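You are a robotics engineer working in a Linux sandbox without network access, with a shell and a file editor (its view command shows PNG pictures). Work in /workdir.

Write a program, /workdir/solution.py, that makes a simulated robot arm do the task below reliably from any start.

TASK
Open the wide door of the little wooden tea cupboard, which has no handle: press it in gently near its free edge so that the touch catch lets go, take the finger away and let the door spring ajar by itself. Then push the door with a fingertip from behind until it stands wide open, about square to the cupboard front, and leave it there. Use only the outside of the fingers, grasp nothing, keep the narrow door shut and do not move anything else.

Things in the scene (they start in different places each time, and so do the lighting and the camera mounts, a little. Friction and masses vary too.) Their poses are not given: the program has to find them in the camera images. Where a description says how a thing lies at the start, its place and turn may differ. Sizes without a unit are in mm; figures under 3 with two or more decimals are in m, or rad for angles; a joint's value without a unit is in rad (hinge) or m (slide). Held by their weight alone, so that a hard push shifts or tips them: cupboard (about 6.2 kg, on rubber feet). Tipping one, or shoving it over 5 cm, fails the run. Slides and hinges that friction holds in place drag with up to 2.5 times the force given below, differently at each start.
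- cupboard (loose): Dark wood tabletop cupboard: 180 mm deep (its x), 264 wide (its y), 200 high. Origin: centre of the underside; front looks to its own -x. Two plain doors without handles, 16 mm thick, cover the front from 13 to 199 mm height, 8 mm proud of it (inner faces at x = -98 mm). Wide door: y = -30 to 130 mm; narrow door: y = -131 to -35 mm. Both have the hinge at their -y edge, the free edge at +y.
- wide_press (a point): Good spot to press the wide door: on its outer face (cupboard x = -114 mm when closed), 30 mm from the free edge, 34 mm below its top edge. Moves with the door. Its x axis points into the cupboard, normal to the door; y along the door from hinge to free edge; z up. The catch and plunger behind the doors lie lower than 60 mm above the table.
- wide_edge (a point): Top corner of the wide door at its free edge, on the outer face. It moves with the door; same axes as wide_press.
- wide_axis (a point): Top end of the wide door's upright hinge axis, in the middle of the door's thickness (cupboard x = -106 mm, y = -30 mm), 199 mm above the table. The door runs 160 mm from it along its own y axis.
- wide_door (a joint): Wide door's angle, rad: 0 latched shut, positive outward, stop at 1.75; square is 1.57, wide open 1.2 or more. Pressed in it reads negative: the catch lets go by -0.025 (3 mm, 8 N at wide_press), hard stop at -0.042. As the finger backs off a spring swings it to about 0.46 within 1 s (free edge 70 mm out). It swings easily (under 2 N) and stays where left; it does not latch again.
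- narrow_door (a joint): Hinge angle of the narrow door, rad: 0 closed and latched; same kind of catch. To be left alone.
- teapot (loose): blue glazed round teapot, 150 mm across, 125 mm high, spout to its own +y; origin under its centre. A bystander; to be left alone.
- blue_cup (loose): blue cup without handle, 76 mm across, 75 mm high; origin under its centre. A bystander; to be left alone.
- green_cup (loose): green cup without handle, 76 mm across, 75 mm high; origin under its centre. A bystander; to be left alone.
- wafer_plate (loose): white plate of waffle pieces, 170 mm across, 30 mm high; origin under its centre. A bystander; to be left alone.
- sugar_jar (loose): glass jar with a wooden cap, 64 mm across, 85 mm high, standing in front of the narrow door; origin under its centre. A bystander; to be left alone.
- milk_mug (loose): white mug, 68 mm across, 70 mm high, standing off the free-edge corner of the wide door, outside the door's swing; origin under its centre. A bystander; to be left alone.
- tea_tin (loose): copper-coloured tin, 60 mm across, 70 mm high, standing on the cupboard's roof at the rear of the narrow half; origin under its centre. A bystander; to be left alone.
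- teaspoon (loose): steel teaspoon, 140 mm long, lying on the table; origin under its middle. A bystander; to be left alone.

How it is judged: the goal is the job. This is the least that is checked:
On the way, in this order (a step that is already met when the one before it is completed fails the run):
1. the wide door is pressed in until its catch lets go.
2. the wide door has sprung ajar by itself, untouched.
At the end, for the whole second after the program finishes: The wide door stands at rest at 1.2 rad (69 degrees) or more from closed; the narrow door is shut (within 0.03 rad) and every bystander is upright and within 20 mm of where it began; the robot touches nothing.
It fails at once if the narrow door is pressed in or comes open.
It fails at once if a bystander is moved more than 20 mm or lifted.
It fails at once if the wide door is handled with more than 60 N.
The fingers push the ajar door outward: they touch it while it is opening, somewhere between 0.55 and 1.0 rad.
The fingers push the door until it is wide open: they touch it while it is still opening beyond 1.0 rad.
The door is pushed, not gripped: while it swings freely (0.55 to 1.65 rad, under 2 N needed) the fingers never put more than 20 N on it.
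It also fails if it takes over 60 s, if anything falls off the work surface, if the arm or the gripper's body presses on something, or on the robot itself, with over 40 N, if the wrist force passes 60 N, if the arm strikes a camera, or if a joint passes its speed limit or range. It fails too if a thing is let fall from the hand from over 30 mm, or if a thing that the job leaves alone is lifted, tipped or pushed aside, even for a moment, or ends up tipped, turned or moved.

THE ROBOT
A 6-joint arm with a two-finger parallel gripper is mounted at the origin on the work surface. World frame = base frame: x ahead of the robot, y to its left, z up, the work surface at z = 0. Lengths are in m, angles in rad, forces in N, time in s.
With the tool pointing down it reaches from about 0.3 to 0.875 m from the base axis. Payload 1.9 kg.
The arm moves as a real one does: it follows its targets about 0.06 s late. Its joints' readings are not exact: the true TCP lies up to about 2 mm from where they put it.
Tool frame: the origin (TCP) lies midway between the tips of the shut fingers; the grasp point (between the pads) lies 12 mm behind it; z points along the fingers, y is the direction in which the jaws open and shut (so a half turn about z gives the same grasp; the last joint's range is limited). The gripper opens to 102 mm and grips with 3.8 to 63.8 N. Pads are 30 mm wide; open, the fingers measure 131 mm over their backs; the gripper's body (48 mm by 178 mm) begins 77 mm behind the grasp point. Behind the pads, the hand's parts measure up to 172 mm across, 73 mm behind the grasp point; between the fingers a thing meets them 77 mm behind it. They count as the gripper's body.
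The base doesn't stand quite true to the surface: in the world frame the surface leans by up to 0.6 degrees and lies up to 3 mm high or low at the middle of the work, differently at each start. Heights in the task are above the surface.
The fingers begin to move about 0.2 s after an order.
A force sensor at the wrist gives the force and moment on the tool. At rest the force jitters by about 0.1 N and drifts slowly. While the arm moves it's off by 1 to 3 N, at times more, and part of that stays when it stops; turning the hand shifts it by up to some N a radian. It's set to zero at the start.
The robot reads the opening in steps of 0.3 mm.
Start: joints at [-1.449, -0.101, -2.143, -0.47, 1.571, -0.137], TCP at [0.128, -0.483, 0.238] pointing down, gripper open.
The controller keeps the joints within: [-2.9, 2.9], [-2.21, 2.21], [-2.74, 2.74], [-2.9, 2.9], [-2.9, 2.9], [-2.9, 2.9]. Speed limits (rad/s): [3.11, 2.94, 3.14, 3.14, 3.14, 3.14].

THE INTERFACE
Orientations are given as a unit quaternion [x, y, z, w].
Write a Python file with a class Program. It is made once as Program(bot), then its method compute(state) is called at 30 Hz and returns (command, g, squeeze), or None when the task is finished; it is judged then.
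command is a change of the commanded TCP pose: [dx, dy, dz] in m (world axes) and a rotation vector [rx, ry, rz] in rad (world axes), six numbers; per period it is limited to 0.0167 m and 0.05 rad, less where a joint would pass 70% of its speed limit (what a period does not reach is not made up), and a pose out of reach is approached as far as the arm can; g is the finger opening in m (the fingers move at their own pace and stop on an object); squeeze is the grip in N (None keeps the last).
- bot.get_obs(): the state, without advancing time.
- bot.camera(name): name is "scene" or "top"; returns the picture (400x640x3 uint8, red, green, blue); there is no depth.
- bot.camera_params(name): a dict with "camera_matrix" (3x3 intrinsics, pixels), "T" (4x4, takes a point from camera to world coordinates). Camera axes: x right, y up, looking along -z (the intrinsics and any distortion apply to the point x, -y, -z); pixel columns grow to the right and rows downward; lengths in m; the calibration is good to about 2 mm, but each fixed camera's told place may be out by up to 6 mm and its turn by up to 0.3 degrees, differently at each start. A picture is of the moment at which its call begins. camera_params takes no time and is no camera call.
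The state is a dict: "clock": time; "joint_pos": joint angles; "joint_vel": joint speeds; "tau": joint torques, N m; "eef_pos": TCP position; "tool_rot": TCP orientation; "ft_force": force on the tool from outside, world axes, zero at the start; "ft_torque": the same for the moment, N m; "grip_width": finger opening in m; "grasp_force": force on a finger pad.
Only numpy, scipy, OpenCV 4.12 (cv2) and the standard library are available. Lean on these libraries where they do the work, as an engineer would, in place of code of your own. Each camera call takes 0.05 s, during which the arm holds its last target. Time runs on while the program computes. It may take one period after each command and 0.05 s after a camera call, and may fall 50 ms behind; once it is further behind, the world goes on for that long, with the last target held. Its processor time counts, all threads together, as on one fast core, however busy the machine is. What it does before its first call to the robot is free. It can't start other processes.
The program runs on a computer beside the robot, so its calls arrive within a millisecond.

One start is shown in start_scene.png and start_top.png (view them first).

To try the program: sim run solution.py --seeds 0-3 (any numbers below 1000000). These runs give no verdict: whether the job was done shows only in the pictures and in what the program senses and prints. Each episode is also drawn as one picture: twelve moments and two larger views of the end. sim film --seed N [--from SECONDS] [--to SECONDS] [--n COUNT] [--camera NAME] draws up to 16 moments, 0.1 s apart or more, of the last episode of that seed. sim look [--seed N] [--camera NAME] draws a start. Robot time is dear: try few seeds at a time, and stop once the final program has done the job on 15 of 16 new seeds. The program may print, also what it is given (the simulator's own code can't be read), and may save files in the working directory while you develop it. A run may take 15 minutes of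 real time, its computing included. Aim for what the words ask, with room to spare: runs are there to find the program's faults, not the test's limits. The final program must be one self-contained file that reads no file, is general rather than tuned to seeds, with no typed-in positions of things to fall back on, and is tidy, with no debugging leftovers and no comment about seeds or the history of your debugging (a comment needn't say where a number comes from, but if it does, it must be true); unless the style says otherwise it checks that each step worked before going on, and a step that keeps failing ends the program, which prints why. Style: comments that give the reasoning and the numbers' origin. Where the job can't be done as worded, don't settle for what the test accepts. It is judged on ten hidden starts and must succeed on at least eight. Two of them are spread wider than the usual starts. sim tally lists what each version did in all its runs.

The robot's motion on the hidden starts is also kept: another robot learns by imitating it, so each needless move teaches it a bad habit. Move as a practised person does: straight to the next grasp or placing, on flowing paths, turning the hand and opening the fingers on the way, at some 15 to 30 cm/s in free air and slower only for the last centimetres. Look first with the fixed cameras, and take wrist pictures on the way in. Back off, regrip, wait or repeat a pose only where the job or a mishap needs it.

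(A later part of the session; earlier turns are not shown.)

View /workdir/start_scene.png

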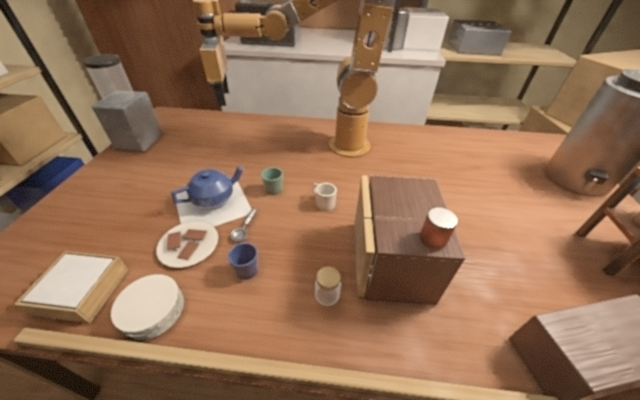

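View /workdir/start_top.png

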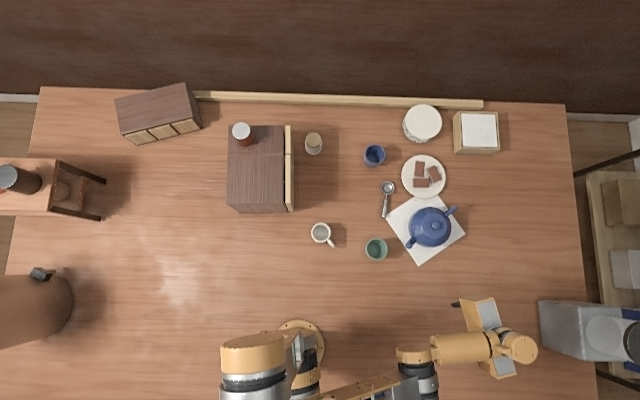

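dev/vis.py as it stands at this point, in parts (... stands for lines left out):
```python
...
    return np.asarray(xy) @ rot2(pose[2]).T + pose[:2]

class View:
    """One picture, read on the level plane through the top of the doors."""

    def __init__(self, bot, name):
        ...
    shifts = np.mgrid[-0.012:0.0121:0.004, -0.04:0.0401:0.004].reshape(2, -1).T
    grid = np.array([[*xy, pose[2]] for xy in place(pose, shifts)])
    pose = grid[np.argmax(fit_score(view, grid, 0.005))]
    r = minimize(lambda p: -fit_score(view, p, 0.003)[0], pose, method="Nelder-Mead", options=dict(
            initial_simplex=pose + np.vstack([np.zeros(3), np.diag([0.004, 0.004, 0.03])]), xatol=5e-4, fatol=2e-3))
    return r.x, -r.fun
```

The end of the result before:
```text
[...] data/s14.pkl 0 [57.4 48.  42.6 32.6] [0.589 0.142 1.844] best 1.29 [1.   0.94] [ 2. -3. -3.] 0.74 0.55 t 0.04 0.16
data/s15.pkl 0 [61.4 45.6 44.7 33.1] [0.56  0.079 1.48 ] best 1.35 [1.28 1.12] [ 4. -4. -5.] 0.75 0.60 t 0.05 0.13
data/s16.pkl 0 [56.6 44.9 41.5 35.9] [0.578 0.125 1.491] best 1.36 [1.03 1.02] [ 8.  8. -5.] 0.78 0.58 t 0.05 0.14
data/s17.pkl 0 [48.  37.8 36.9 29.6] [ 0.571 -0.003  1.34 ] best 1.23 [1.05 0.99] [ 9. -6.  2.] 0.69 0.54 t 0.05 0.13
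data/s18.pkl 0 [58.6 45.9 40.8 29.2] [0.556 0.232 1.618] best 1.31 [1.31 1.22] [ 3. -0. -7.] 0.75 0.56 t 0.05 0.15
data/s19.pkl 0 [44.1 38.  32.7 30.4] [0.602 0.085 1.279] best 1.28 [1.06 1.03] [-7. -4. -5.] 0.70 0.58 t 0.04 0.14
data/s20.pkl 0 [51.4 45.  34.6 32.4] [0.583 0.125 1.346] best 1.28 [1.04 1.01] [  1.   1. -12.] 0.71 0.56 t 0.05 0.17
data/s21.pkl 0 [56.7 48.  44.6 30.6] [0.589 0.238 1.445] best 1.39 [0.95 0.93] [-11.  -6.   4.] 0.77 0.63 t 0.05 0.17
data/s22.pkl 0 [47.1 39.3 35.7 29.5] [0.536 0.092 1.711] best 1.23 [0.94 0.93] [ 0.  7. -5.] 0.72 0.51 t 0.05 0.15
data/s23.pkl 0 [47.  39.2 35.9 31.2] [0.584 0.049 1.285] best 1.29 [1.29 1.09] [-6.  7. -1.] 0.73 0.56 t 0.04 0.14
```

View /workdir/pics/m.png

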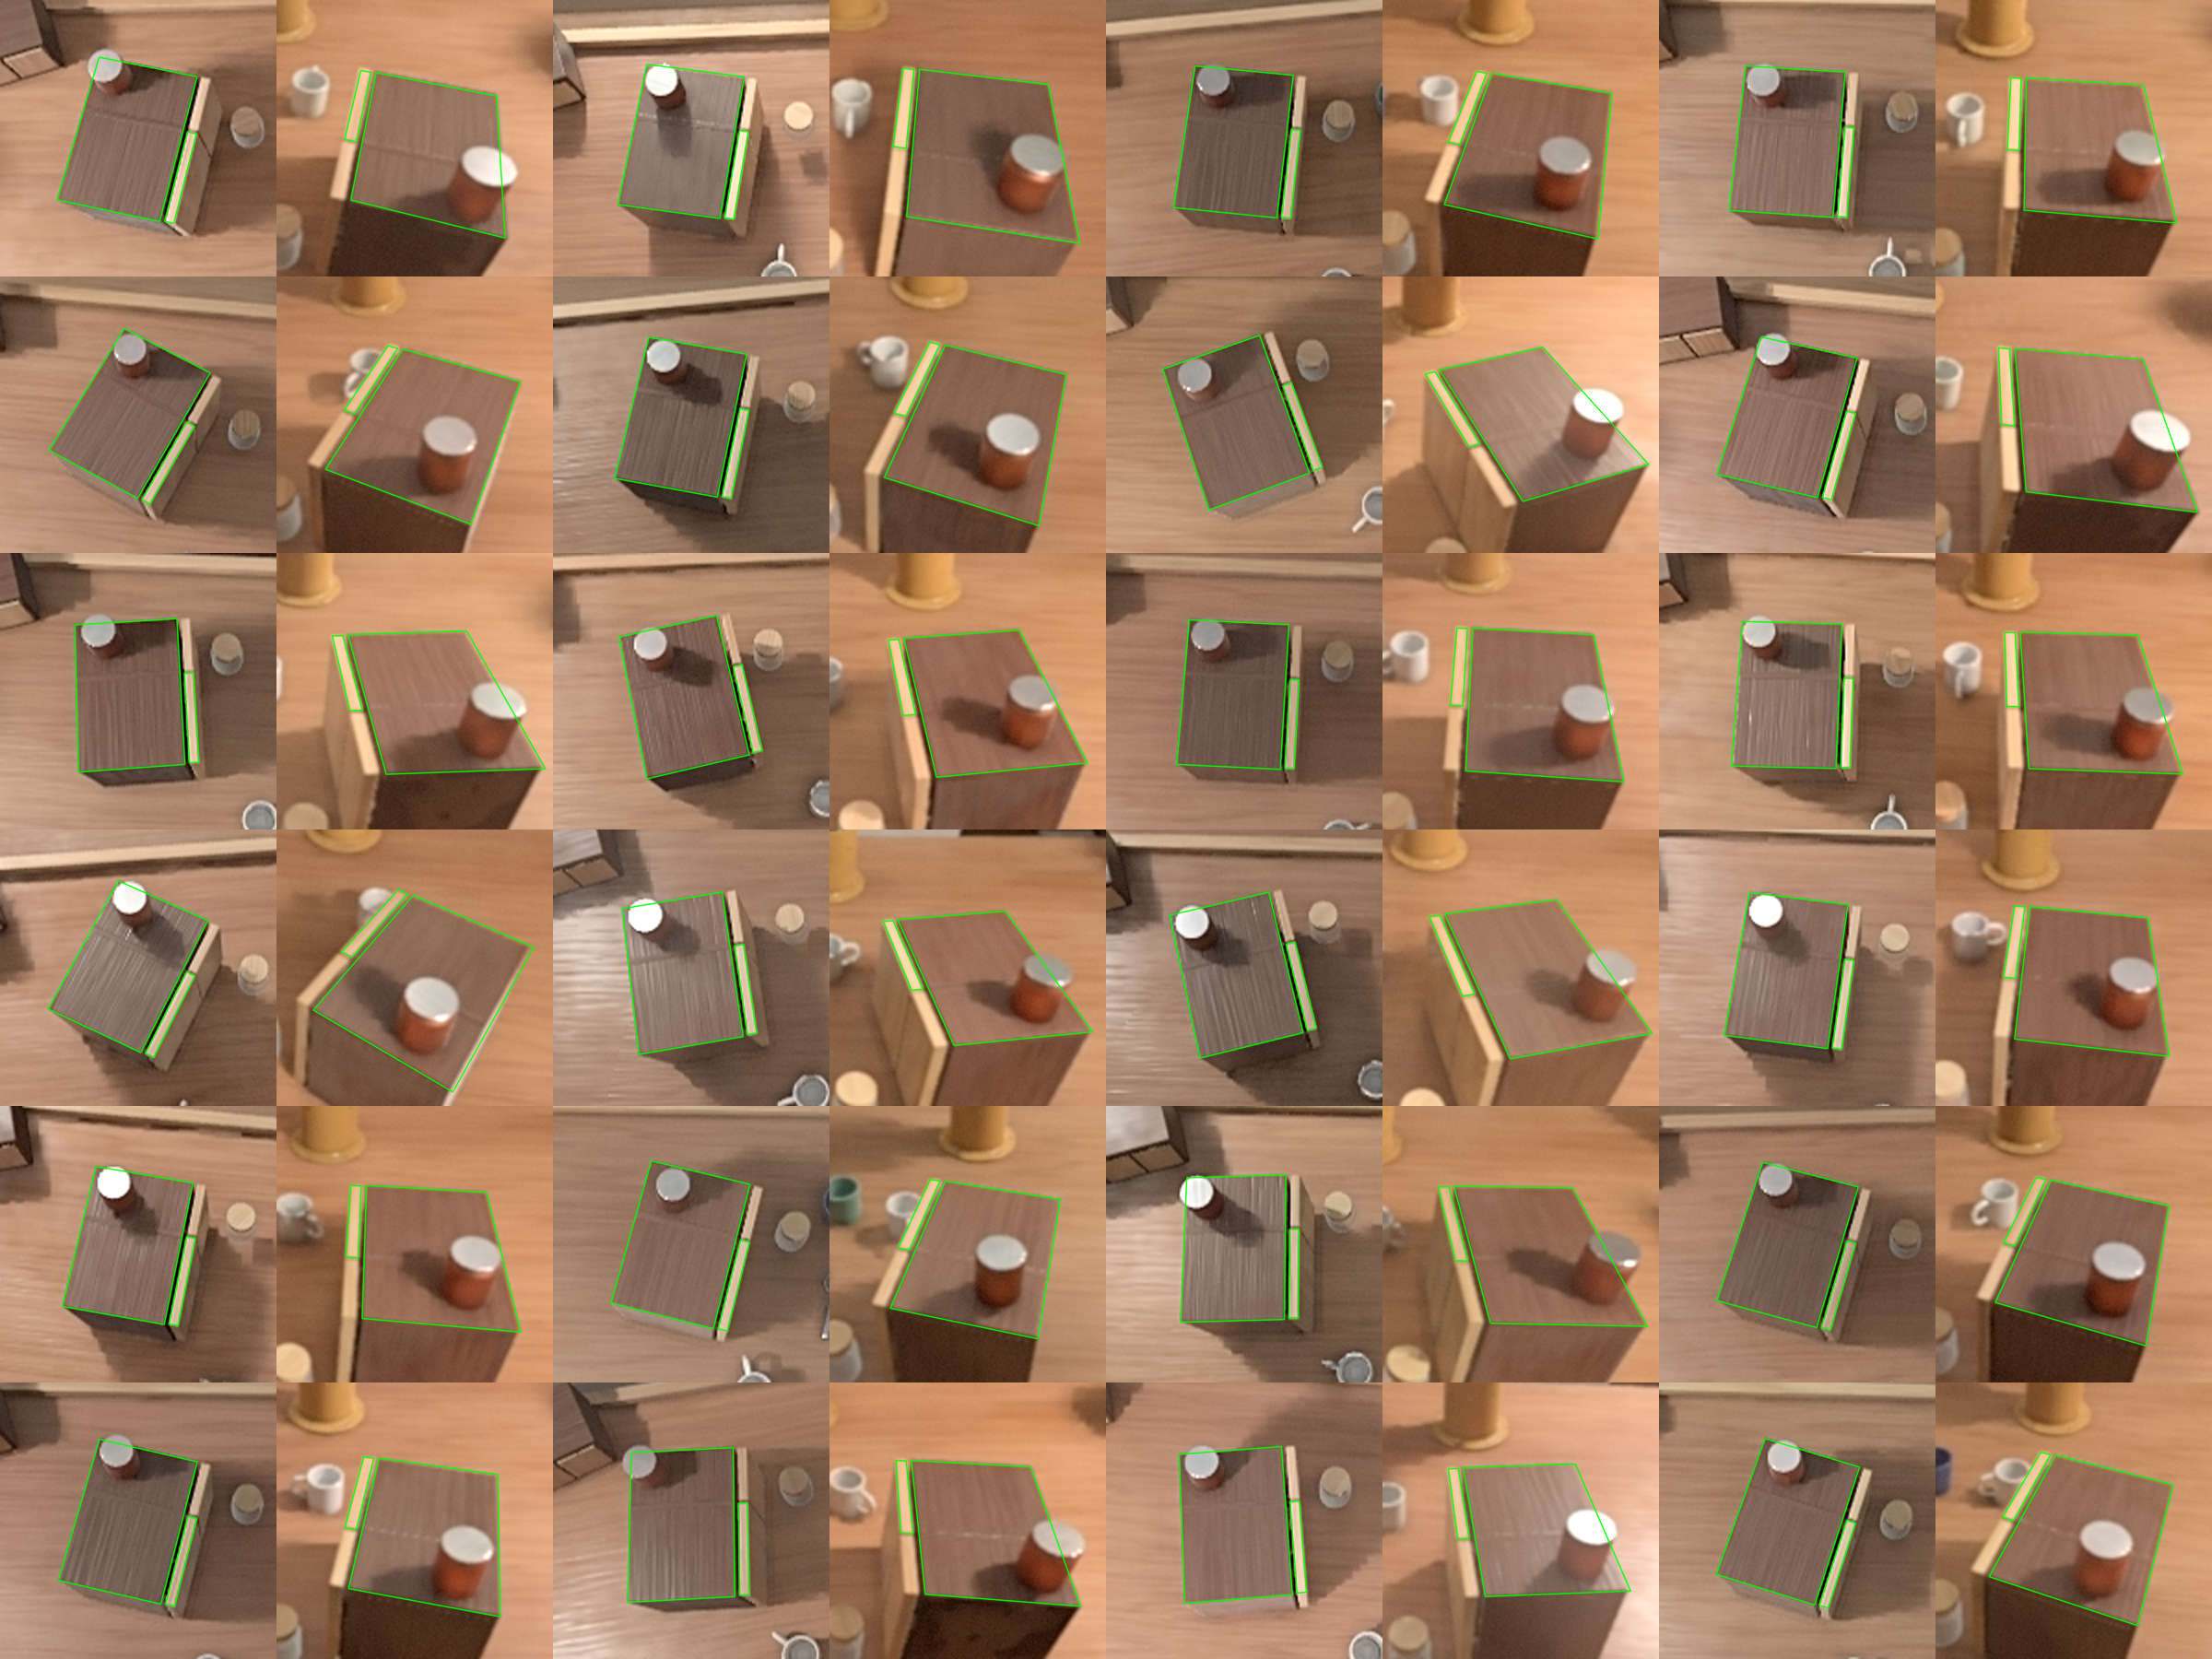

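```bash
cd /workdir; cat > solution.py <<'E'
"""Open the tea cupboard's wide door: press its touch catch, then push it open from behind.

Both fixed cameras find the cupboard by the pale top edge of its doors. The shut fingers press
the door under force control, loop round its free edge while it springs ajar, and follow it on
an arc about its hinge. A picture checks the door's angle after the press and after the push.
Lengths are in m, angles in rad, forces in N.
"""
import cv2
import numpy as np
from scipy.interpolate import BPoly
from scipy.optimize import minimize
from scipy.spatial.transform import Rotation

cv2.setNumThreads(1)  # all threads' time is charged, so more of them gain nothing

PERIOD = 1 / 30

# The cupboard in its own frame (x inward, y towards the free edge), from the task's description.
TOP_Z = 0.199                        # top of the doors; the roof is only 1 mm higher
HALF_DEPTH, HALF_WIDTH = 0.090, 0.132
DOOR_OUT, DOOR_IN = -0.114, -0.098   # faces of the shut doors
HINGE = np.array([-0.106, -0.030])
DOOR_LENGTH, DOOR_HALF = 0.160, 0.008
PRESS_Y, PRESS_Z = 0.100, 0.165      # wide_press
SQUARE = np.pi / 2

# The hand. It leans so that the fingertips, not the shanks, meet the door.
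TIP = 0.012
PRESS_LEAN, PUSH_LEAN = 0.35, -0.20
PUSH_RADIUS, PUSH_Z = 0.130, 0.172
STANDOFF = 0.016
PRESS_FORCE = 12.0
PUSH_FORCE_LIMIT = 12.0
FREE_SPEED, PUSH_SPEED, TOUCH_SPEED, PRESS_SPEED = 0.28, 0.15, 0.07, 0.03
ACCELERATION = 0.9
TURN_RADIUS = 0.22
TRIES = 3


class Failure(Exception):
    """A step that cannot be made to work; the message says why."""


def place(frame, xy):
    """Points given in a planar frame (x, y, yaw), expressed in that frame's parent."""
    c, s = np.cos(frame[2]), np.sin(frame[2])
    return np.asarray(xy) @ np.array([[c, s], [-s, c]]) + frame[:2]


def door_frame(cupboard, angle):
    """The wide door's frame: origin on the hinge, x inward, y towards the free edge."""
    return np.append(place(cupboard, HINGE), cupboard[2] + angle)


# ---------------------------------------------------------------- seeing

class View:
    """One picture, read on the level plane through the top of the doors."""

    def __init__(self, bot, name):
        rgb = bot.camera(name)
        params = bot.camera_params(name)
        to_camera = np.diag([1.0, -1.0, -1.0]) @ np.linalg.inv(params["T"])[:3]
        plane = np.array([[1, 0, 0], [0, 1, 0], [0, 0, TOP_Z], [0, 0, 1]])
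        self.homography = params["camera_matrix"] @ to_camera @ plane
        # Two channels, brightness and warmth (red over blue), as logarithms: a difference is
        # then a contrast whatever the lighting. The offset keeps noise in the blacks small.
        log = np.log(rgb.astype(np.float32) + 20.0)
        self.image = cv2.transform(log, np.array([[0.3, 0.6, 0.1], [2.0, 0.0, -2.0]]))

    def sample(self, xy):
        """Both channels at world points xy, shape (..., n, 2)."""
        uv = cv2.perspectiveTransform(xy.reshape(-1, 1, 2), self.homography)
        uv = uv.reshape(-1, xy.shape[-2], 2).astype(np.float32)
        values = cv2.remap(self.image, uv, None, cv2.INTER_LINEAR, borderMode=cv2.BORDER_REPLICATE)
        return values.reshape(xy.shape)


def edge_points(*edges):
    """Points and normals along edges given as (from, to, normal, count)."""
    points = np.vstack([np.linspace(a, b, count) for a, b, _, count in edges])
    return points, np.repeat([e[2] for e in edges], [e[3] for e in edges], axis=0)


# The doors' tops are brighter than all round them; these normals point to the bright side.
STRIP_EDGES = edge_points(
    ((DOOR_IN, -0.125), (DOOR_IN, 0.125), (-1, 0), 24),
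    ((DOOR_OUT, -0.125), (DOOR_OUT, 0.125), (1, 0), 24),
    ((-0.109, 0.130), (-0.103, 0.130), (0, -1), 5),     # the two ends
    ((-0.109, -0.131), (-0.103, -0.131), (0, 1), 5),
    ((-0.109, -0.030), (-0.103, -0.030), (0, 1), 3),    # the slit between the doors
    ((-0.109, -0.035), (-0.103, -0.035), (0, -1), 3))
# The roof can be lighter or darker than what lies beside it. The tin's corner is left out.
ROOF_EDGES = edge_points(
    ((-0.08, HALF_WIDTH), (0.08, HALF_WIDTH), (0, 1), 16),
    ((-0.08, -HALF_WIDTH), (0.02, -HALF_WIDTH), (0, -1), 12),
    ((HALF_DEPTH, -0.04), (HALF_DEPTH, 0.125), (1, 0), 16))


def edge_contrast(view, frames, edges, step):
    """Contrast across each edge point for each trial frame, scaled so 1 is a clear edge."""
    points, normals = edges
    pairs = np.stack([points + step * normals, points - step * normals])
    ahead, behind = view.sample(np.stack([place(f, pairs) for f in frames], axis=1))
    return (ahead - behind) / 0.4


def outline_score(view, frames, step):
    """How well the shut cupboard's top fits at each frame, up to 1. tanh caps each point's vote."""
    strip = edge_contrast(view, frames, STRIP_EDGES, step)[..., 0]
    roof = np.linalg.norm(edge_contrast(view, frames, ROOF_EDGES, step), axis=-1)
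    return np.tanh(np.hstack([strip, roof])).mean(axis=1)


def strip_candidates(views, count=4):
    """Rough cupboard frames: bright bars of the doors' size that both views put in one place."""
    cell, half = 0.006, 24
    # The half plane ahead of the robot, out to its reach plus the template's margin.
    xs, ys = np.arange(0.0, 1.05, cell), np.arange(-1.0, 1.0, cell)
    plans = [view.sample(np.dstack(np.meshgrid(xs, ys)))[..., 0] for view in views]
    plans = [np.tanh((p - cv2.GaussianBlur(p, (0, 0), 3)) / 0.3) for p in plans]
    y, x = np.mgrid[-half:half + 1, -half:half + 1] * cell
    bar = ((abs(x) < DOOR_HALF) & (abs(y) < HALF_WIDTH)).astype(np.float32)
    bar -= cv2.GaussianBlur(bar, (0, 0), 2, borderType=cv2.BORDER_CONSTANT)

    degrees = np.arange(0.0, 180.0, 4.0)
    responses = []
    for turn in degrees:
        template = cv2.warpAffine(bar, cv2.getRotationMatrix2D((half, half), -turn, 1), bar.shape)
        # Dilating by a cell lets the two views disagree by their calibration errors.
        responses.append(np.minimum(*[
            cv2.dilate(cv2.matchTemplate(p, template, cv2.TM_CCORR), np.ones((3, 3)))
            for p in plans]))
    best, which = np.max(responses, axis=0), np.argmax(responses, axis=0)

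    frames = []
    for _ in range(count):
        column, row = cv2.minMaxLoc(best)[3]
        cv2.circle(best, (column, row), 10, 0, -1)  # the next candidate must lie elsewhere
        # A bar does not tell on which side the roof is, so both are tried.
        for yaw in np.radians(degrees[which[row, column]] + np.array([0, 180])):
            middle = np.array([xs[column + half], ys[row + half], yaw])
            frames.append(np.append(place(middle, (-HINGE[0], 0)), yaw))
    return frames


def fit_outline(view, frame):
    """Refine a rough frame in one view; returns (frame, score)."""
    # A bar is placed well across its length but poorly along it, hence the long grid.
    shifts = np.mgrid[-0.012:0.013:0.004, -0.040:0.041:0.004].reshape(2, -1).T
    grid = np.array([[*xy, frame[2]] for xy in place(frame, shifts)])
    start = grid[np.argmax(outline_score(view, grid, 0.005))]
    simplex = start + np.vstack([np.zeros(3), np.diag([0.004, 0.004, 0.03])])
    fit = minimize(lambda f: -outline_score(view, [f], 0.003)[0], start, method="Nelder-Mead",
                   options={"initial_simplex": simplex, "xatol": 5e-4, "fatol": 2e-3})
    return fit.x, -fit.fun


def find_cupboard(bot):
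    """The cupboard's frame as each camera sees it, by camera name."""
    names = ("top", "scene")
    for _ in range(TRIES):
        views = [View(bot, name) for name in names]
        fits = [[fit_outline(view, frame) for view in views] for frame in strip_candidates(views)]
        (top, top_score), (scene, scene_score) = max(fits, key=lambda f: f[0][1] + f[1][1])
        if top_score + scene_score > 1.0 and np.all(abs(top - scene) < (0.03, 0.03, 0.06)):
            return dict(zip(names, (top, scene)))
    raise Failure("the two cameras do not agree on a shut cupboard")


def door_scores(view, cupboard, angles):
    edges = edge_points(((DOOR_HALF, 0.04), (DOOR_HALF, 0.155), (-1, 0), 24),
                        ((-DOOR_HALF, 0.04), (-DOOR_HALF, 0.155), (1, 0), 24))
    frames = [door_frame(cupboard, a) for a in angles]
    return np.tanh(2 * edge_contrast(view, frames, edges, 0.004)[..., 0]).mean(axis=1)


def door_angle(bot, seen):
    angles = np.arange(-0.04, 1.76, 0.01)
    score = sum(door_scores(View(bot, name), frame, angles) for name, frame in seen.items())
    return angles[np.argmax(score)]


# ---------------------------------------------------------------- moving
# A hand pose is (x, y, z, heading, lean). The jaw line is level and square to the heading, and
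# the fingers point down, leaning by `lean` towards the heading.

def hand_pose(frame, x, y, z, lean):
    """A hand pose given in a planar frame, headed along that frame's x axis."""
    return np.array([*place(frame, (x, y)), z, frame[2], lean])


def hand_rotation(pose):
    return Rotation.from_euler("ZY", [pose[3], np.pi - pose[4]])


def bezier(*controls):
    """Closely spaced points of the Bezier curve with these control points."""
    return BPoly(np.array(controls)[:, None], [0, 1])(np.linspace(0, 1, 80))


def timed(path, top_speed, start_speed=0.0, end_speed=0.0):
    """One pose per period along a path, within a speed (one, or one per point) and ACCELERATION."""
    steps = np.diff(path, axis=0)
    lengths = np.maximum(np.linalg.norm(steps[:, :3], axis=1),
                         TURN_RADIUS * np.linalg.norm(steps[:, 3:], axis=1))
    along = np.append(0.0, np.cumsum(lengths))
    limit = np.broadcast_to(top_speed, along.shape).copy()
    limit[0], limit[-1] = start_speed, end_speed
    # Each point's speed must be reachable from the limit at every other point.
    speed = np.sqrt(np.min(limit ** 2 + 2 * ACCELERATION * abs(along[:, None] - along), axis=1))
    times = np.append(0.0, np.cumsum(2 * lengths / (speed[:-1] + speed[1:])))
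    ticks = np.linspace(0, times[-1], max(round(times[-1] / PERIOD), 1) + 1)[1:]
    return np.column_stack([np.interp(ticks, times, column) for column in path.T])


class Program:
    def __init__(self, bot):
        self.bot = bot
        self.state = bot.get_obs()
        self.pose = None
        self.steps = self.job()

    def compute(self, state):
        self.state = state
        try:
            target = next(self.steps)
        except StopIteration:
            return None
        except Failure as failure:
            print(f"Stopped: {failure}.")
            return None
        turn = (hand_rotation(target) * hand_rotation(self.pose).inv()).as_rotvec()
        command = np.concatenate([target[:3] - self.pose[:3], turn])
        self.pose = target
        return command, 0.0, 20.0

    def force_along(self, heading):
        return self.state["ft_force"][:2] @ (np.cos(heading), np.sin(heading))

    def job(self):
        seen = find_cupboard(self.bot)
        self.cupboard = cup = np.mean(list(seen.values()), axis=0)
        self.seen = seen
        back = -Rotation.from_quat(self.state["tool_rot"]).as_matrix()[:, 0]
        self.pose = np.array([*self.state["eef_pos"], np.arctan2(back[1], back[0]), 0.0])
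        ready = hand_pose(cup, DOOR_OUT - TIP - STANDOFF, PRESS_Y, PRESS_Z, PRESS_LEAN)
        lead = hand_pose(cup, DOOR_OUT - 0.14, PRESS_Y, PRESS_Z + 0.01, PRESS_LEAN)
        self.phase = "approach"
        yield from timed(bezier(self.pose, lead, ready), FREE_SPEED, end_speed=PRESS_SPEED)
        self.phase = "press"
        inward = np.array([np.cos(cup[2]), np.sin(cup[2]), 0, 0, 0])
        for _ in range(3):
            yield self.pose + inward * PRESS_SPEED * PERIOD
        bias = self.force_along(cup[2])
        for _ in range(70):
            f = bias - self.force_along(cup[2])
            if f > PRESS_FORCE:
                break
            yield self.pose + inward * (PRESS_SPEED if f < 2.5 else 0.012) * PERIOD
        self.phase = "loop"
        beside = hand_pose(door_frame(cup, 0.33), DOOR_HALF + TIP, 0.195, PUSH_Z, PUSH_LEAN)
        c1 = hand_pose(cup, -0.23, PRESS_Y, PRESS_Z, PRESS_LEAN)
        c2 = hand_pose(cup, -0.22, 0.20, PUSH_Z, 0.1)
        c2[3] = cup[2] + 0.2
        yield from timed(bezier(self.pose, c1, c2, beside), FREE_SPEED)
        self.phase = "look"
        ajar = door_angle(self.bot, seen)
        print("ajar", ajar)
        if not 0.3 < ajar < 0.7:
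            raise Failure("not ajar")
        self.phase = "push"
        def behind(angle, radius):
            return hand_pose(door_frame(cup, angle), DOOR_HALF + TIP, radius, PUSH_Z, PUSH_LEAN)
        entry = bezier(self.pose, behind(ajar - 0.13, PUSH_RADIUS), behind(ajar - 0.1, PUSH_RADIUS), behind(ajar, PUSH_RADIUS))
        arc = np.array([behind(a, PUSH_RADIUS) for a in np.linspace(ajar, SQUARE, 80)])
        yield from timed(entry, PUSH_SPEED, end_speed=TOUCH_SPEED)
        yield from timed(arc, np.interp(np.arange(80), [0, 6, 20, 55, 79], [TOUCH_SPEED, TOUCH_SPEED, PUSH_SPEED, PUSH_SPEED, 0.04]), start_speed=TOUCH_SPEED)
        self.phase = "leave"
        door = door_frame(cup, SQUARE)
        yield from timed(bezier(self.pose, hand_pose(door, 0.045, PUSH_RADIUS, PUSH_Z + 0.01, PUSH_LEAN), hand_pose(door, 0.05, PUSH_RADIUS, 0.24, PUSH_LEAN)), FREE_SPEED)
        print("open", door_angle(self.bot, seen))
E
cat > dev/wrap.txt <<'E'

import pickle
_P = Program
class _Bot:
    def __init__(s, b, log): s.b=b; s.log=log
    def get_obs(s): return s.b.get_obs()
    def camera_params(s,n): return s.b.camera_params(n)
    def camera(s,n):
        im=s.b.camera(n); s.log["pics"].append((n,s.b.get_obs()["clock"],im,s.b.camera_params(n))); return im
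class Program(_P):
    def __init__(s,bot):
        s.log={"pics":[],"rows":[]}; s.raw=bot
        s.tag="%05d"%(abs(bot.camera_params("top")["T"][0,3])*1e7%1e5)
        super().__init__(_Bot(bot,s.log))
    def compute(s,st):
        r=super().compute(st)
        f=s.steps.gi_frame; g=s.steps; ph=getattr(s,"phase","")
        while getattr(getattr(g,"gi_yieldfrom",None),"gi_code",None): g=g.gi_yieldfrom; ph=g.gi_code.co_name
        s.log["rows"].append((ph,st,None if s.pose is None else s.pose.copy(),getattr(s,"cupboard",np.zeros(3)).copy()))
        if r is None:
            s.bot.camera("top"); s.bot.camera("scene")
            s.log["seen"]=getattr(s,"seen",None)
            pickle.dump(s.log,open(f"/workdir/data/t{s.tag}.pkl","wb")); print("TAG",s.tag)
        return r
E
cat > dev/go.sh <<'E'
cd /workdir; cat ${2:-solution.py} dev/wrap.txt > dev/logged.py
sim run dev/logged.py --seeds $1 > dev/run.log; cat dev/run.log
awk '/^seed/{s=$2+0} /TAG/{printf "mv data/t%s.pkl data/r%03d.pkl\n",$2,s}' dev/run.log | sh
E
cat > dev/tr.py <<'E'
import pickle,sys,numpy as np
L=pickle.load(open('data/r%03d.pkl'%int(sys.argv[1]),'rb'))
t0,t1=(map(float,sys.argv[2:4]))
for ph,st,p,c in L['rows']:
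    if not t0<=st['clock']<=t1: continue
    R=np.array([[np.cos(c[2]),np.sin(c[2]),0],[-np.sin(c[2]),np.cos(c[2]),0],[0,0,1]]);o=np.array([c[0],c[1],0])
    print('%.2f %-8s'%(st['clock'],ph),'cmd %6.1f %6.1f %6.1f'%tuple(R@(p[:3]-o)*1e3),' act %6.1f %6.1f %6.1f'%tuple(R@(st['eef_pos']-o)*1e3),' F %5.1f %5.1f %5.1f'%tuple(R@st['ft_force']),'w %.3f'%st['grip_width'],'j6 %.2f'%st['joint_pos'][5])
E
sh dev/go.sh 0; python3 dev/tr.py 0 2 12
```

```text
seed 0: ran (10.02 s, 0.15 s of it while the program computed)
  peaks (forces smoothed over 0.04 s; joint_speed as a share of its limit): {'wrist_N': 18.45, 'joint_speed': 0.39}
  printed:
    ajar 0.46000000000000013
    open 1.5600000000000003
    TAG 59619
seed 0 drawn, picture: /workdir/pics/film_27_0.png
1 run
2.02 approach cmd -336.4  138.2  185.9  act -361.1  144.9  190.3  F  -0.4  -0.8   0.5 w 0.000 j6 1.02
2.05 approach cmd -327.4  135.8  184.9  act -352.1  142.4  189.3  F   0.9  -2.4   0.7 w 0.000 j6 1.05
2.08 approach cmd -318.4  133.4  183.8  act -343.1  140.0  188.3  F  -0.3  -0.1   0.2 w 0.000 j6 1.08
2.12 approach cmd -309.4  131.0  182.8  act -334.1  137.5  187.2  F  -0.8   0.3   1.9 w 0.000 j6 1.11
2.15 approach cmd -300.4  128.7  181.8  act -325.1  135.1  186.2  F   0.7   0.8  -0.5 w 0.000 j6 1.14
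2.18 approach cmd -291.3  126.4  180.8  act -316.1  132.8  185.2  F  -0.1   1.2  -0.6 w 0.000 j6 1.17
2.22 approach cmd -282.3  124.2  179.8  act -307.1  130.4  184.2  F  -1.7   0.9   1.0 w 0.000 j6 1.19
2.25 approach cmd -273.2  122.0  178.8  act -298.0  128.1  183.2  F  -0.0  -1.5   1.8 w 0.000 j6 1.22
2.28 approach cmd -264.2  119.8  177.7  act -289.0  125.9  182.2  F   1.8  -1.4   1.2 w 0.000 j6 1.25
2.32 approach cmd -255.1  117.7  176.7  act -279.9  123.6  181.1  F   1.8   0.7   2.9 w 0.000 j6 1.28
2.35 approach cmd -246.0  115.7  175.7  act -270.9  121.5  180.1  F   0.3  -0.6  -0.4 w 0.000 j6 1.31
2.38 approach cmd -236.9  113.7  174.7  act -261.8  119.3  179.1  F  -1.5   0.1  -0.7 w 0.000 j6 1.33
2.42 approach cmd -227.8  111.8  173.7  act -252.7  117.2  178.1  F   0.5  -0.9   0.4 w 0.000 j6 1.36
2.45 approach cmd -218.6  109.9  172.8  act -243.6  115.2  177.1  F   1.1  -0.0  -0.3 w 0.000 j6 1.39
2.48 approach cmd -209.5  108.1  171.8  act -234.5  113.2  176.1  F  -0.7   0.2   0.0 w 0.000 j6 1.42
2.52 approach cmd -200.3  106.5  170.8  act -225.4  111.4  175.0  F  -1.1   0.4  -0.0 w 0.000 j6 1.45
2.55 approach cmd -191.1  104.9  169.8  act -216.3  109.8  173.8  F  -0.2  -0.4   0.6 w 0.000 j6 1.47
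2.58 approach cmd -182.0  103.5  168.9  act -207.1  108.4  172.4  F  -0.6   0.1   0.8 w 0.000 j6 1.50
2.62 approach cmd -173.5  102.4  168.0  act -198.0  107.0  171.1  F  -0.7  -0.5  -0.2 w 0.000 j6 1.53
2.65 approach cmd -166.0  101.5  167.3  act -188.8  105.7  170.0  F   0.0  -1.3   0.8 w 0.000 j6 1.55
2.68 approach cmd -159.6  100.8  166.6  act -179.9  104.5  168.8  F   0.6  -0.5  -0.7 w 0.000 j6 1.58
2.72 approach cmd -154.1  100.4  166.1  act -171.5  103.7  167.6  F   2.9  -1.1  -1.4 w 0.000 j6 1.60
2.75 approach cmd -149.6  100.2  165.7  act -164.0  103.1  166.4  F   2.5  -1.5  -1.5 w 0.000 j6 1.62
2.78 approach cmd -146.1  100.1  165.4  act -157.4  102.9  165.3  F   1.4  -2.3  -1.7 w 0.000 j6 1.64
2.82 approach cmd -143.8  100.0  165.2  act -152.0  102.8  164.4  F   1.4  -0.8  -0.1 w 0.000 j6 1.65
2.85 approach cmd -142.0  100.0  165.0  act -147.7  102.7  163.8  F   0.0  -1.3   0.9 w 0.000 j6 1.66
2.88 press    cmd -141.0  100.0  165.0  act -144.4  102.7  163.5  F  -0.1  -0.9   0.2 w 0.000 j6 1.67
2.92 press    cmd -140.0  100.0  165.0  act -142.2  102.5  163.5  F   0.9  -1.4  -0.1 w 0.000 j6 1.68
2.95 press    cmd -139.0  100.0  165.0  act -140.8  102.1  163.9  F   0.7  -1.0   0.5 w 0.000 j6 1.68
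2.98 press    cmd -138.0  100.0  165.0  act -140.1  101.6  164.4  F  -0.3  -0.8   0.5 w 0.000 j6 1.68
3.02 press    cmd -137.0  100.0  165.0  act -139.6  101.0  165.2  F  -1.4  -0.4   1.1 w 0.000 j6 1.69
3.05 press    cmd -136.0  100.0  165.0  act -139.2  100.4  165.9  F  -0.7  -0.7   1.0 w 0.000 j6 1.69
3.08 press    cmd -135.0  100.0  165.0  act -138.6   99.8  166.5  F   0.6  -1.1   0.9 w 0.000 j6 1.69
3.12 press    cmd -134.0  100.0  165.0  act -137.8   99.5  166.8  F  -0.1  -1.1   0.2 w 0.000 j6 1.69
3.15 press    cmd -133.0  100.0  165.0  act -137.0   99.3  166.9  F  -0.2  -0.9   0.2 w 0.000 j6 1.70
3.18 press    cmd -132.0  100.0  165.0  act -136.0   99.3  166.9  F  -0.6  -0.7   0.1 w 0.000 j6 1.70
3.22 press    cmd -131.0  100.0  165.0  act -134.9   99.4  166.7  F  -0.9  -0.6   0.8 w 0.000 j6 1.70
3.25 press    cmd -130.0  100.0  165.0  act -133.8   99.4  166.5  F  -0.4  -0.8   0.7 w 0.000 j6 1.70
3.28 press    cmd -129.0  100.0  165.0  act -132.7   99.5  166.3  F  -0.3  -0.9   0.3 w 0.000 j6 1.71
3.32 press    cmd -128.6  100.0  165.0  act -131.8   99.6  166.1  F  -4.4  -0.6   2.0 w 0.000 j6 1.71
3.35 press    cmd -128.2  100.0  165.0  act -130.9   99.5  166.0  F  -5.0   1.8   4.0 w 0.000 j6 1.71
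3.38 press    cmd -127.8  100.0  165.0  act -130.1   99.5  165.9  F  -6.9   3.3   5.7 w 0.000 j6 1.71
3.42 press    cmd -127.4  100.0  165.0  act -129.5   99.5  165.8  F  -7.1   4.0   6.6 w 0.000 j6 1.71
3.45 press    cmd -127.0  100.0  165.0  act -129.1   99.5  165.8  F  -7.2   3.9   6.4 w 0.000 j6 1.71
3.48 press    cmd -126.6  100.0  165.0  act -128.7   99.5  165.9  F  -6.9   4.1   6.1 w 0.000 j6 1.72
3.52 press    cmd -126.2  100.0  165.0  act -128.4   99.5  165.9  F  -7.2   4.3   6.0 w 0.000 j6 1.72
3.55 press    cmd -125.8  100.0  165.0  act -128.1   99.5  165.9  F  -7.8   4.2   5.9 w 0.000 j6 1.72
3.58 press    cmd -125.4  100.0  165.0  act -127.8   99.5  165.9  F  -7.9   4.8   6.4 w 0.000 j6 1.72
3.62 press    cmd -125.0  100.0  165.0  act -127.5   99.5  165.8  F  -8.2   5.1   6.1 w 0.000 j6 1.72
3.65 press    cmd -124.6  100.0  165.0  act -127.1   99.5  165.8  F  -8.5   5.4   6.5 w 0.000 j6 1.72
3.68 press    cmd -124.2  100.0  165.0  act -126.7   99.5  165.8  F  -8.7   5.4   7.1 w 0.000 j6 1.72
3.72 press    cmd -123.8  100.0  165.0  act -126.3   99.5  165.8  F  -9.0   5.7   7.0 w 0.000 j6 1.72
3.75 press    cmd -123.4  100.0  165.0  act -126.0   99.5  165.8  F  -8.8   5.7   6.9 w 0.000 j6 1.72
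3.78 loop     cmd -124.8  100.0  165.0  act -125.7   99.5  165.7  F -12.4   7.5   9.7 w 0.000 j6 1.72
3.82 loop     cmd -126.2  100.0  165.0  act -125.6   99.4  165.7  F -14.2   9.3  12.2 w 0.000 j6 1.73
3.85 loop     cmd -127.9  100.1  165.0  act -125.7   99.4  165.7  F -11.3   7.4   8.9 w 0.000 j6 1.73
3.88 loop     cmd -131.2  100.2  165.0  act -125.9   99.4  165.8  F  -4.9   3.8   3.7 w 0.000 j6 1.72
3.92 loop     cmd -135.6  100.5  165.0  act -126.6   99.5  165.9  F  -0.7   0.3   0.7 w 0.000 j6 1.72
3.95 loop     cmd -141.0  101.0  165.1  act -128.3   99.6  165.8  F   0.5  -1.1   1.1 w 0.000 j6 1.71
3.98 loop     cmd -147.3  101.9  165.1  act -131.4   99.9  165.6  F   0.4  -0.6   1.6 w 0.000 j6 1.70
4.02 loop     cmd -154.5  103.3  165.2  act -135.8  100.6  165.3  F   1.6  -0.5   1.1 w 0.000 j6 1.69
4.05 loop     cmd -162.5  105.5  165.4  act -141.3  101.5  165.0  F   0.7  -1.4   0.8 w 0.000 j6 1.68
4.08 loop     cmd -171.0  108.8  165.6  act -147.9  102.6  164.8  F  -0.8  -2.0   0.7 w 0.000 j6 1.66
4.12 loop     cmd -179.2  113.0  165.9  act -155.6  104.3  164.6  F  -0.7  -2.3   0.6 w 0.000 j6 1.64
4.15 loop     cmd -186.7  118.2  166.3  act -164.1  106.8  164.5  F  -1.8  -2.6  -0.7 w 0.000 j6 1.62
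4.18 loop     cmd -193.4  124.6  166.8  act -173.1  110.1  164.5  F  -3.0  -2.9   0.3 w 0.000 j6 1.59
4.22 loop     cmd -198.7  132.1  167.4  act -182.0  114.3  164.8  F  -3.1  -2.2   1.3 w 0.000 j6 1.57
4.25 loop     cmd -202.0  140.2  168.1  act -190.2  119.5  165.4  F  -3.5  -2.0   1.2 w 0.000 j6 1.55
4.28 loop     cmd -203.1  147.4  168.7  act -197.5  125.7  166.1  F  -2.3  -1.6   0.4 w 0.000 j6 1.53
4.32 loop     cmd -202.5  153.6  169.3  act -203.4  132.7  167.2  F  -2.8  -1.3  -0.1 w 0.000 j6 1.52
4.35 loop     cmd -200.5  158.9  169.8  act -207.1  139.7  168.8  F  -3.7  -0.8  -1.8 w 0.000 j6 1.51
4.38 loop     cmd -197.3  163.2  170.3  act -208.1  146.1  170.9  F  -1.1   3.0  -0.1 w 0.000 j6 1.51
4.42 loop     cmd -193.2  166.5  170.7  act -207.0  151.7  173.0  F  -1.7   2.4   0.8 w 0.000 j6 1.51
4.45 loop     cmd -188.2  168.7  171.1  act -204.2  156.4  174.8  F   0.1  -0.3  -0.9 w 0.000 j6 1.52
4.48 loop     cmd -182.5  169.9  171.4  act -200.1  160.4  176.2  F  -0.2   0.7  -0.8 w 0.000 j6 1.54
4.52 loop     cmd -176.7  169.9  171.6  act -195.1  163.7  176.9  F  -0.3  -0.3  -0.2 w 0.000 j6 1.55
4.55 loop     cmd -171.0  169.1  171.8  act -189.3  166.5  176.8  F   1.7  -0.5  -1.5 w 0.000 j6 1.57
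4.58 loop     cmd -165.9  167.8  171.9  act -182.9  168.1  176.7  F  -0.4   0.1  -0.5 w 0.000 j6 1.59
4.62 loop     cmd -161.2  166.2  171.9  act -176.1  168.7  176.4  F  -0.0   0.1   0.2 w 0.000 j6 1.61
4.65 loop     cmd -157.3  164.5  172.0  act -169.5  168.5  175.8  F   1.0  -0.7  -0.5 w 0.000 j6 1.62
4.68 loop     cmd -154.3  163.1  172.0  act -163.5  167.7  174.9  F  -1.7   0.3   0.9 w 0.000 j6 1.64
4.72 loop     cmd -152.4  162.1  172.0  act -158.4  166.7  173.9  F   0.3   0.4   0.0 w 0.000 j6 1.65
4.75 loop     cmd -151.3  161.5  172.0  act -154.4  165.6  172.7  F   0.0   0.2   0.6 w 0.000 j6 1.66
4.78 loop     cmd -150.3  161.0  172.0  act -151.4  164.6  171.6  F   0.7  -0.0  -0.8 w 0.000 j6 1.67
4.82 push     cmd -149.9  159.9  172.0  act -149.7  163.9  170.7  F   1.2  -0.3  -1.2 w 0.000 j6 1.67
4.95 push     cmd -149.5  158.8  172.0  act -150.2  161.6  171.6  F   0.2  -0.3  -0.3 w 0.000 j6 1.68
4.98 push     cmd -148.8  156.5  172.0  act -150.7  160.7  172.5  F  -0.2  -0.5   0.1 w 0.000 j6 1.68
5.02 push     cmd -147.6  153.1  172.0  act -150.8  159.4  173.4  F  -1.0  -0.1  -0.7 w 0.000 j6 1.68
5.05 push     cmd -146.1  148.7  172.0  act -150.5  157.5  174.4  F  -1.0   0.8  -0.6 w 0.000 j6 1.68
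5.08 push     cmd -144.6  143.9  172.0  act -149.7  154.7  175.3  F  -0.7   0.9  -1.4 w 0.000 j6 1.67
5.12 push     cmd -143.0  139.1  172.0  act -148.4  150.8  176.0  F  -0.5   1.9  -0.6 w 0.000 j6 1.67
5.15 push     cmd -141.5  134.2  172.0  act -146.9  146.3  176.3  F  -1.5   2.4  -1.6 w 0.000 j6 1.67
5.18 push     cmd -140.1  129.3  172.0  act -145.3  141.4  176.1  F  -2.2  -0.4  -0.8 w 0.000 j6 1.67
5.22 push     cmd -138.7  124.4  172.0  act -143.8  136.5  175.6  F  -1.0  -1.8  -0.0 w 0.000 j6 1.67
5.25 push     cmd -137.4  119.5  172.0  act -142.4  131.7  174.9  F  -2.0  -0.8   0.4 w 0.000 j6 1.66
5.28 push     cmd -136.3  114.5  172.0  act -141.1  126.9  174.2  F  -0.6  -1.1  -1.0 w 0.000 j6 1.66
5.32 push     cmd -135.6  109.5  172.0  act -139.8  122.1  173.7  F  -0.0  -0.8  -2.1 w 0.000 j6 1.66
5.35 push     cmd -135.4  104.4  172.0  act -138.7  117.2  173.5  F   0.2  -0.3   0.5 w 0.000 j6 1.65
5.38 push     cmd -136.8   99.9  172.0  act -137.6  112.2  173.4  F   0.7   0.4  -0.7 w 0.000 j6 1.64
5.42 push     cmd -139.2   97.7  172.0  act -136.9  107.1  173.5  F   1.6   0.5  -2.0 w 0.000 j6 1.63
5.45 push     cmd -141.9   96.5  172.0  act -136.9  102.1  173.6  F   0.8  -0.6   0.6 w 0.000 j6 1.61
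5.48 push     cmd -144.1   95.8  172.0  act -138.2   98.2  173.3  F  -0.2  -1.3   0.5 w 0.000 j6 1.58
5.52 push     cmd -145.8   95.4  172.0  act -140.5   95.8  172.7  F  -0.8  -0.4   1.1 w 0.000 j6 1.55
5.55 push     cmd -147.1   94.9  172.0  act -143.4   94.6  172.3  F   0.3  -0.5   1.1 w 0.000 j6 1.53
5.58 push     cmd -148.4   94.5  172.0  act -146.1   94.1  172.1  F  -0.6   0.4   0.1 w 0.000 j6 1.51
5.62 push     cmd -149.7   94.0  172.0  act -148.1   93.8  172.3  F   2.9   0.6  -1.7 w 0.000 j6 1.49
5.65 push     cmd -151.1   93.6  172.0  act -149.6   93.5  172.8  F   0.9   1.2  -1.0 w 0.000 j6 1.47
5.68 push     cmd -152.4   93.1  172.0  act -150.9   93.0  173.4  F   1.6   0.4  -0.4 w 0.000 j6 1.46
5.72 push     cmd -153.7   92.6  172.0  act -152.0   92.5  173.8  F  -0.2   0.4  -0.6 w 0.000 j6 1.45
5.75 push     cmd -154.9   92.1  172.0  act -153.1   92.0  174.0  F   0.2   0.7  -0.7 w 0.000 j6 1.43
5.78 push     cmd -156.2   91.6  172.0  act -154.3   91.6  174.0  F  -0.2   0.8  -0.6 w 0.000 j6 1.42
5.82 push     cmd -157.6   91.0  172.0  act -155.6   91.1  174.0  F   0.2   1.2  -0.7 w 0.000 j6 1.40
5.85 push     cmd -159.0   90.4  172.0  act -156.8   90.7  174.0  F   0.4   1.2  -0.9 w 0.000 j6 1.39
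5.88 push     cmd -160.4   89.7  172.0  act -158.1   90.1  173.9  F  -0.3   1.5   0.5 w 0.000 j6 1.37
5.92 push     cmd -162.0   89.0  172.0  act -159.5   89.6  173.9  F   0.2   1.4   0.3 w 0.000 j6 1.36
5.95 push     cmd -163.7   88.2  172.0  act -160.9   89.0  173.9  F   0.6   0.9   0.3 w 0.000 j6 1.34
5.98 push     cmd -165.4   87.3  172.0  act -162.3   88.3  173.9  F   0.9   1.5   0.3 w 0.000 j6 1.33
6.02 push     cmd -167.2   86.4  172.0  act -163.9   87.6  173.9  F   0.8   2.3  -0.1 w 0.000 j6 1.31
6.05 push     cmd -169.2   85.4  172.0  act -165.6   86.8  173.9  F   0.5   2.2  -0.4 w 0.000 j6 1.29
6.08 push     cmd -171.2   84.2  172.0  act -167.3   85.9  173.9  F   1.4   2.3  -1.4 w 0.000 j6 1.27
6.12 push     cmd -173.4   83.0  172.0  act -169.1   85.0  174.0  F   1.1   2.3  -1.5 w 0.000 j6 1.25
6.15 push     cmd -175.6   81.6  172.0  act -171.0   83.9  174.2  F   1.0   2.4  -0.9 w 0.000 j6 1.22
6.18 push     cmd -178.0   80.1  172.0  act -173.1   82.7  174.4  F   0.5   2.3  -0.3 w 0.000 j6 1.20
6.22 push     cmd -180.5   78.4  172.0  act -175.2   81.4  174.5  F  -1.3   1.9  -0.8 w 0.000 j6 1.17
6.25 push     cmd -182.9   76.7  172.0  act -177.5   80.0  174.5  F  -0.3   3.1  -1.2 w 0.000 j6 1.15
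6.28 push     cmd -185.3   74.9  172.0  act -179.9   78.5  174.6  F  -0.2   3.9  -1.1 w 0.000 j6 1.12
6.32 push     cmd -187.6   73.1  172.0  act -182.4   76.9  174.5  F  -1.1   3.6  -0.4 w 0.000 j6 1.09
6.35 push     cmd -190.0   71.2  172.0  act -185.0   75.1  174.5  F  -0.4   3.0  -0.5 w 0.000 j6 1.06
6.38 push     cmd -192.2   69.3  172.0  act -187.4   73.4  174.4  F  -0.4   2.5  -1.3 w 0.000 j6 1.03
6.42 push     cmd -194.5   67.3  172.0  act -189.9   71.5  174.4  F   0.1   4.2  -2.2 w 0.000 j6 1.00
6.45 push     cmd -196.6   65.3  172.0  act -192.3   69.6  174.4  F   0.3   2.9  -1.6 w 0.000 j6 0.96
6.48 push     cmd -198.8   63.2  172.0  act -194.6   67.7  174.4  F  -1.2   3.9  -1.3 w 0.000 j6 0.93
6.52 push     cmd -200.9   61.1  172.0  act -196.9   65.7  174.3  F  -2.1   4.4  -2.0 w 0.000 j6 0.90
6.55 push     cmd -202.9   58.9  172.0  act -199.1   63.6  174.4  F  -2.2   4.2  -1.6 w 0.000 j6 0.87
6.58 push     cmd -204.9   56.7  172.0  act -201.3   61.5  174.3  F  -1.8   3.7  -1.5 w 0.000 j6 0.84
6.62 push     cmd -206.8   54.5  172.0  act -203.4   59.5  174.3  F  -0.3   3.1  -0.6 w 0.000 j6 0.81
6.65 push     cmd -208.7   52.2  172.0  act -205.5   57.5  174.1  F  -0.3   1.4   0.3 w 0.000 j6 0.78
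6.68 push     cmd -210.5   49.8  172.0  act -207.5   55.3  174.1  F  -0.0   0.7   1.9 w 0.000 j6 0.75
6.72 push     cmd -212.3   47.4  172.0  act -209.5   53.1  174.0  F  -1.0   1.4   2.1 w 0.000 j6 0.72
6.75 push     cmd -214.0   45.0  172.0  act -211.4   50.8  174.0  F  -1.3   2.7   0.9 w 0.000 j6 0.69
6.78 push     cmd -215.7   42.5  172.0  act -213.3   48.5  174.0  F  -1.7   3.2   0.1 w 0.000 j6 0.67
6.82 push     cmd -217.3   40.0  172.0  act -215.1   46.1  173.9  F  -1.4   2.4   0.2 w 0.000 j6 0.64
6.85 push     cmd -218.9   37.5  172.0  act -216.8   43.7  173.9  F  -1.0   1.5   1.8 w 0.000 j6 0.61
6.88 push     cmd -220.4   34.9  172.0  act -218.5   41.3  173.9  F  -1.0   2.1   2.3 w 0.000 j6 0.58
6.92 push     cmd -221.8   32.3  172.0  act -220.2   38.8  173.8  F  -1.3   4.6   1.5 w 0.000 j6 0.55
6.95 push     cmd -223.2   29.7  172.0  act -221.7   36.3  173.8  F  -1.4   3.4   1.0 w 0.000 j6 0.52
6.98 push     cmd -224.4   27.2  172.0  act -223.3   33.7  173.8  F  -1.2   2.6   0.8 w 0.000 j6 0.49
7.02 push     cmd -225.5   24.8  172.0  act -224.7   31.1  173.8  F  -1.8   3.2   0.7 w 0.000 j6 0.46
7.05 push     cmd -226.6   22.5  172.0  act -226.1   28.5  173.7  F  -2.5   2.6   1.0 w 0.000 j6 0.44
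7.08 push     cmd -227.5   20.3  172.0  act -227.4   26.0  173.7  F  -1.4   2.7   0.9 w 0.000 j6 0.41
7.12 push     cmd -228.4   18.2  172.0  act -228.6   23.6  173.7  F  -0.9   3.5   1.1 w 0.000 j6 0.39
7.15 push     cmd -229.2   16.2  172.0  act -229.6   21.3  173.6  F  -0.4   2.2   1.8 w 0.000 j6 0.36
7.18 push     cmd -229.9   14.2  172.0  act -230.6   19.2  173.6  F  -1.2   3.3   1.0 w 0.000 j6 0.34
7.22 push     cmd -230.5   12.4  172.0  act -231.5   17.0  173.6  F  -1.0   3.2  -0.3 w 0.000 j6 0.32
7.25 push     cmd -231.1   10.6  172.0  act -232.2   15.1  173.6  F  -1.3   3.1  -1.1 w 0.000 j6 0.30
7.28 push     cmd -231.7    8.9  172.0  act -232.9   13.1  173.6  F  -1.9   2.4  -0.7 w 0.000 j6 0.28
7.32 push     cmd -232.1    7.2  172.0  act -233.6   11.3  173.6  F  -1.2   2.1  -0.2 w 0.000 j6 0.26
7.35 push     cmd -232.6    5.7  172.0  act -234.1    9.6  173.6  F  -1.8   1.7   0.4 w 0.000 j6 0.25
7.38 push     cmd -233.0    4.2  172.0  act -234.6    7.9  173.6  F  -1.5   2.8  -0.0 w 0.000 j6 0.23
7.42 push     cmd -233.4    2.8  172.0  act -235.1    6.3  173.6  F  -1.6   3.4  -0.1 w 0.000 j6 0.22
7.45 push     cmd -233.7    1.4  172.0  act -235.5    4.8  173.6  F  -0.8   3.2  -0.5 w 0.000 j6 0.20
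7.48 push     cmd -234.0    0.1  172.0  act -235.9    3.3  173.6  F  -1.2   2.6  -0.7 w 0.000 j6 0.19
7.52 push     cmd -234.3   -1.1  172.0  act -236.3    1.9  173.6  F  -1.6   2.3  -0.7 w 0.000 j6 0.18
7.55 push     cmd -234.6   -2.3  172.0  act -236.6    0.6  173.6  F  -1.3   1.7  -0.9 w 0.000 j6 0.16
7.58 push     cmd -234.8   -3.4  172.0  act -236.9   -0.7  173.6  F  -1.5   1.6  -1.2 w 0.000 j6 0.15
7.62 push     cmd -235.0   -4.5  172.0  act -237.2   -1.9  173.6  F  -1.9   2.5  -1.2 w 0.000 j6 0.14
7.65 push     cmd -235.2   -5.5  172.0  act -237.4   -3.1  173.6  F  -2.3   3.0  -1.0 w 0.000 j6 0.13
7.68 push     cmd -235.4   -6.5  172.0  act -237.6   -4.2  173.6  F  -2.1   3.3  -0.5 w 0.000 j6 0.12
7.72 push     cmd -235.6   -7.4  172.0  act -237.7   -5.3  173.6  F  -1.4   2.5  -0.9 w 0.000 j6 0.11
7.75 push     cmd -235.7   -8.3  172.0  act -237.8   -6.3  173.6  F  -1.8   3.0  -0.1 w 0.000 j6 0.10
7.78 push     cmd -235.8   -8.7  172.0  act -237.7   -7.3  173.6  F  -1.1   2.0  -0.4 w 0.000 j6 0.09
7.82 push     cmd -235.9   -9.1  172.0  act -237.7   -8.2  173.6  F  -1.1   2.0  -0.3 w 0.000 j6 0.09
7.85 push     cmd -235.9   -9.6  172.0  act -237.6   -8.9  173.5  F  -1.5   1.7   0.4 w 0.000 j6 0.08
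7.88 push     cmd -236.0  -10.0  172.0  act -237.5   -9.5  173.4  F  -1.2   2.0   0.8 w 0.000 j6 0.08
7.92 leave    cmd -236.0   -9.5  172.2  act -237.3   -9.8  173.2  F  -0.7   2.5   0.7 w 0.000 j6 0.07
7.95 leave    cmd -236.0   -8.2  172.8  act -237.2  -10.2  173.2  F  -1.5   2.0   0.2 w 0.000 j6 0.07
7.98 leave    cmd -236.0   -6.1  173.9  act -237.0  -10.2  173.1  F  -1.6   2.0  -0.6 w 0.000 j6 0.07
8.02 leave    cmd -236.0   -3.3  175.8  act -236.9  -10.0  173.4  F  -1.0   0.5  -0.4 w 0.000 j6 0.06
8.05 leave    cmd -236.0   -0.1  178.6  act -237.0   -8.8  173.6  F  -0.2   0.4  -1.0 w 0.000 j6 0.06
8.08 leave    cmd -236.0    3.4  182.6  act -237.1   -6.3  174.0  F  -0.1   0.3  -0.6 w 0.000 j6 0.06
8.12 leave    cmd -236.0    6.9  187.8  act -237.2   -3.0  175.1  F  -0.5   1.3  -0.8 w 0.000 j6 0.06
8.15 leave    cmd -236.0   10.1  194.2  act -237.3    0.8  177.3  F  -2.1   2.1  -1.9 w 0.000 j6 0.06
8.18 leave    cmd -236.0   13.0  201.8  act -237.3    4.8  180.8  F   0.2   1.9  -1.7 w 0.000 j6 0.07
8.22 leave    cmd -236.0   15.2  209.7  act -237.3    8.5  186.1  F  -0.1   2.7  -1.3 w 0.000 j6 0.07
8.25 leave    cmd -236.0   16.8  216.7  act -237.3   11.8  192.9  F  -1.6   0.8  -2.1 w 0.000 j6 0.07
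8.28 leave    cmd -236.0   17.9  222.8  act -237.2   14.5  201.1  F  -0.3   0.8  -2.1 w 0.000 j6 0.07
8.32 leave    cmd -236.0   18.7  228.1  act -237.1   16.3  210.2  F  -1.9   2.2  -0.3 w 0.000 j6 0.07
8.35 leave    cmd -236.0   19.2  232.3  act -237.0   17.2  219.4  F  -3.1   2.9   1.7 w 0.000 j6 0.07
8.38 leave    cmd -236.0   19.6  235.7  act -236.8   17.6  227.8  F  -1.8   2.1   2.5 w 0.000 j6 0.07
8.42 leave    cmd -236.0   19.8  238.0  act -236.8   17.7  234.6  F  -1.1   2.0   2.1 w 0.000 j6 0.07
8.45 leave    cmd -236.0   19.9  239.2  act -236.7   17.9  239.6  F  -1.4   2.6   1.6 w 0.000 j6 0.07
8.48 leave    cmd -236.0   20.0  240.0  act -236.7   18.1  242.9  F  -1.2   1.6   1.7 w 0.000 j6 0.07
8.52 leave    cmd -236.0   20.0  240.0  act -236.7   18.3  244.7  F  -0.1   1.8   1.0 w 0.000 j6 0.07
```

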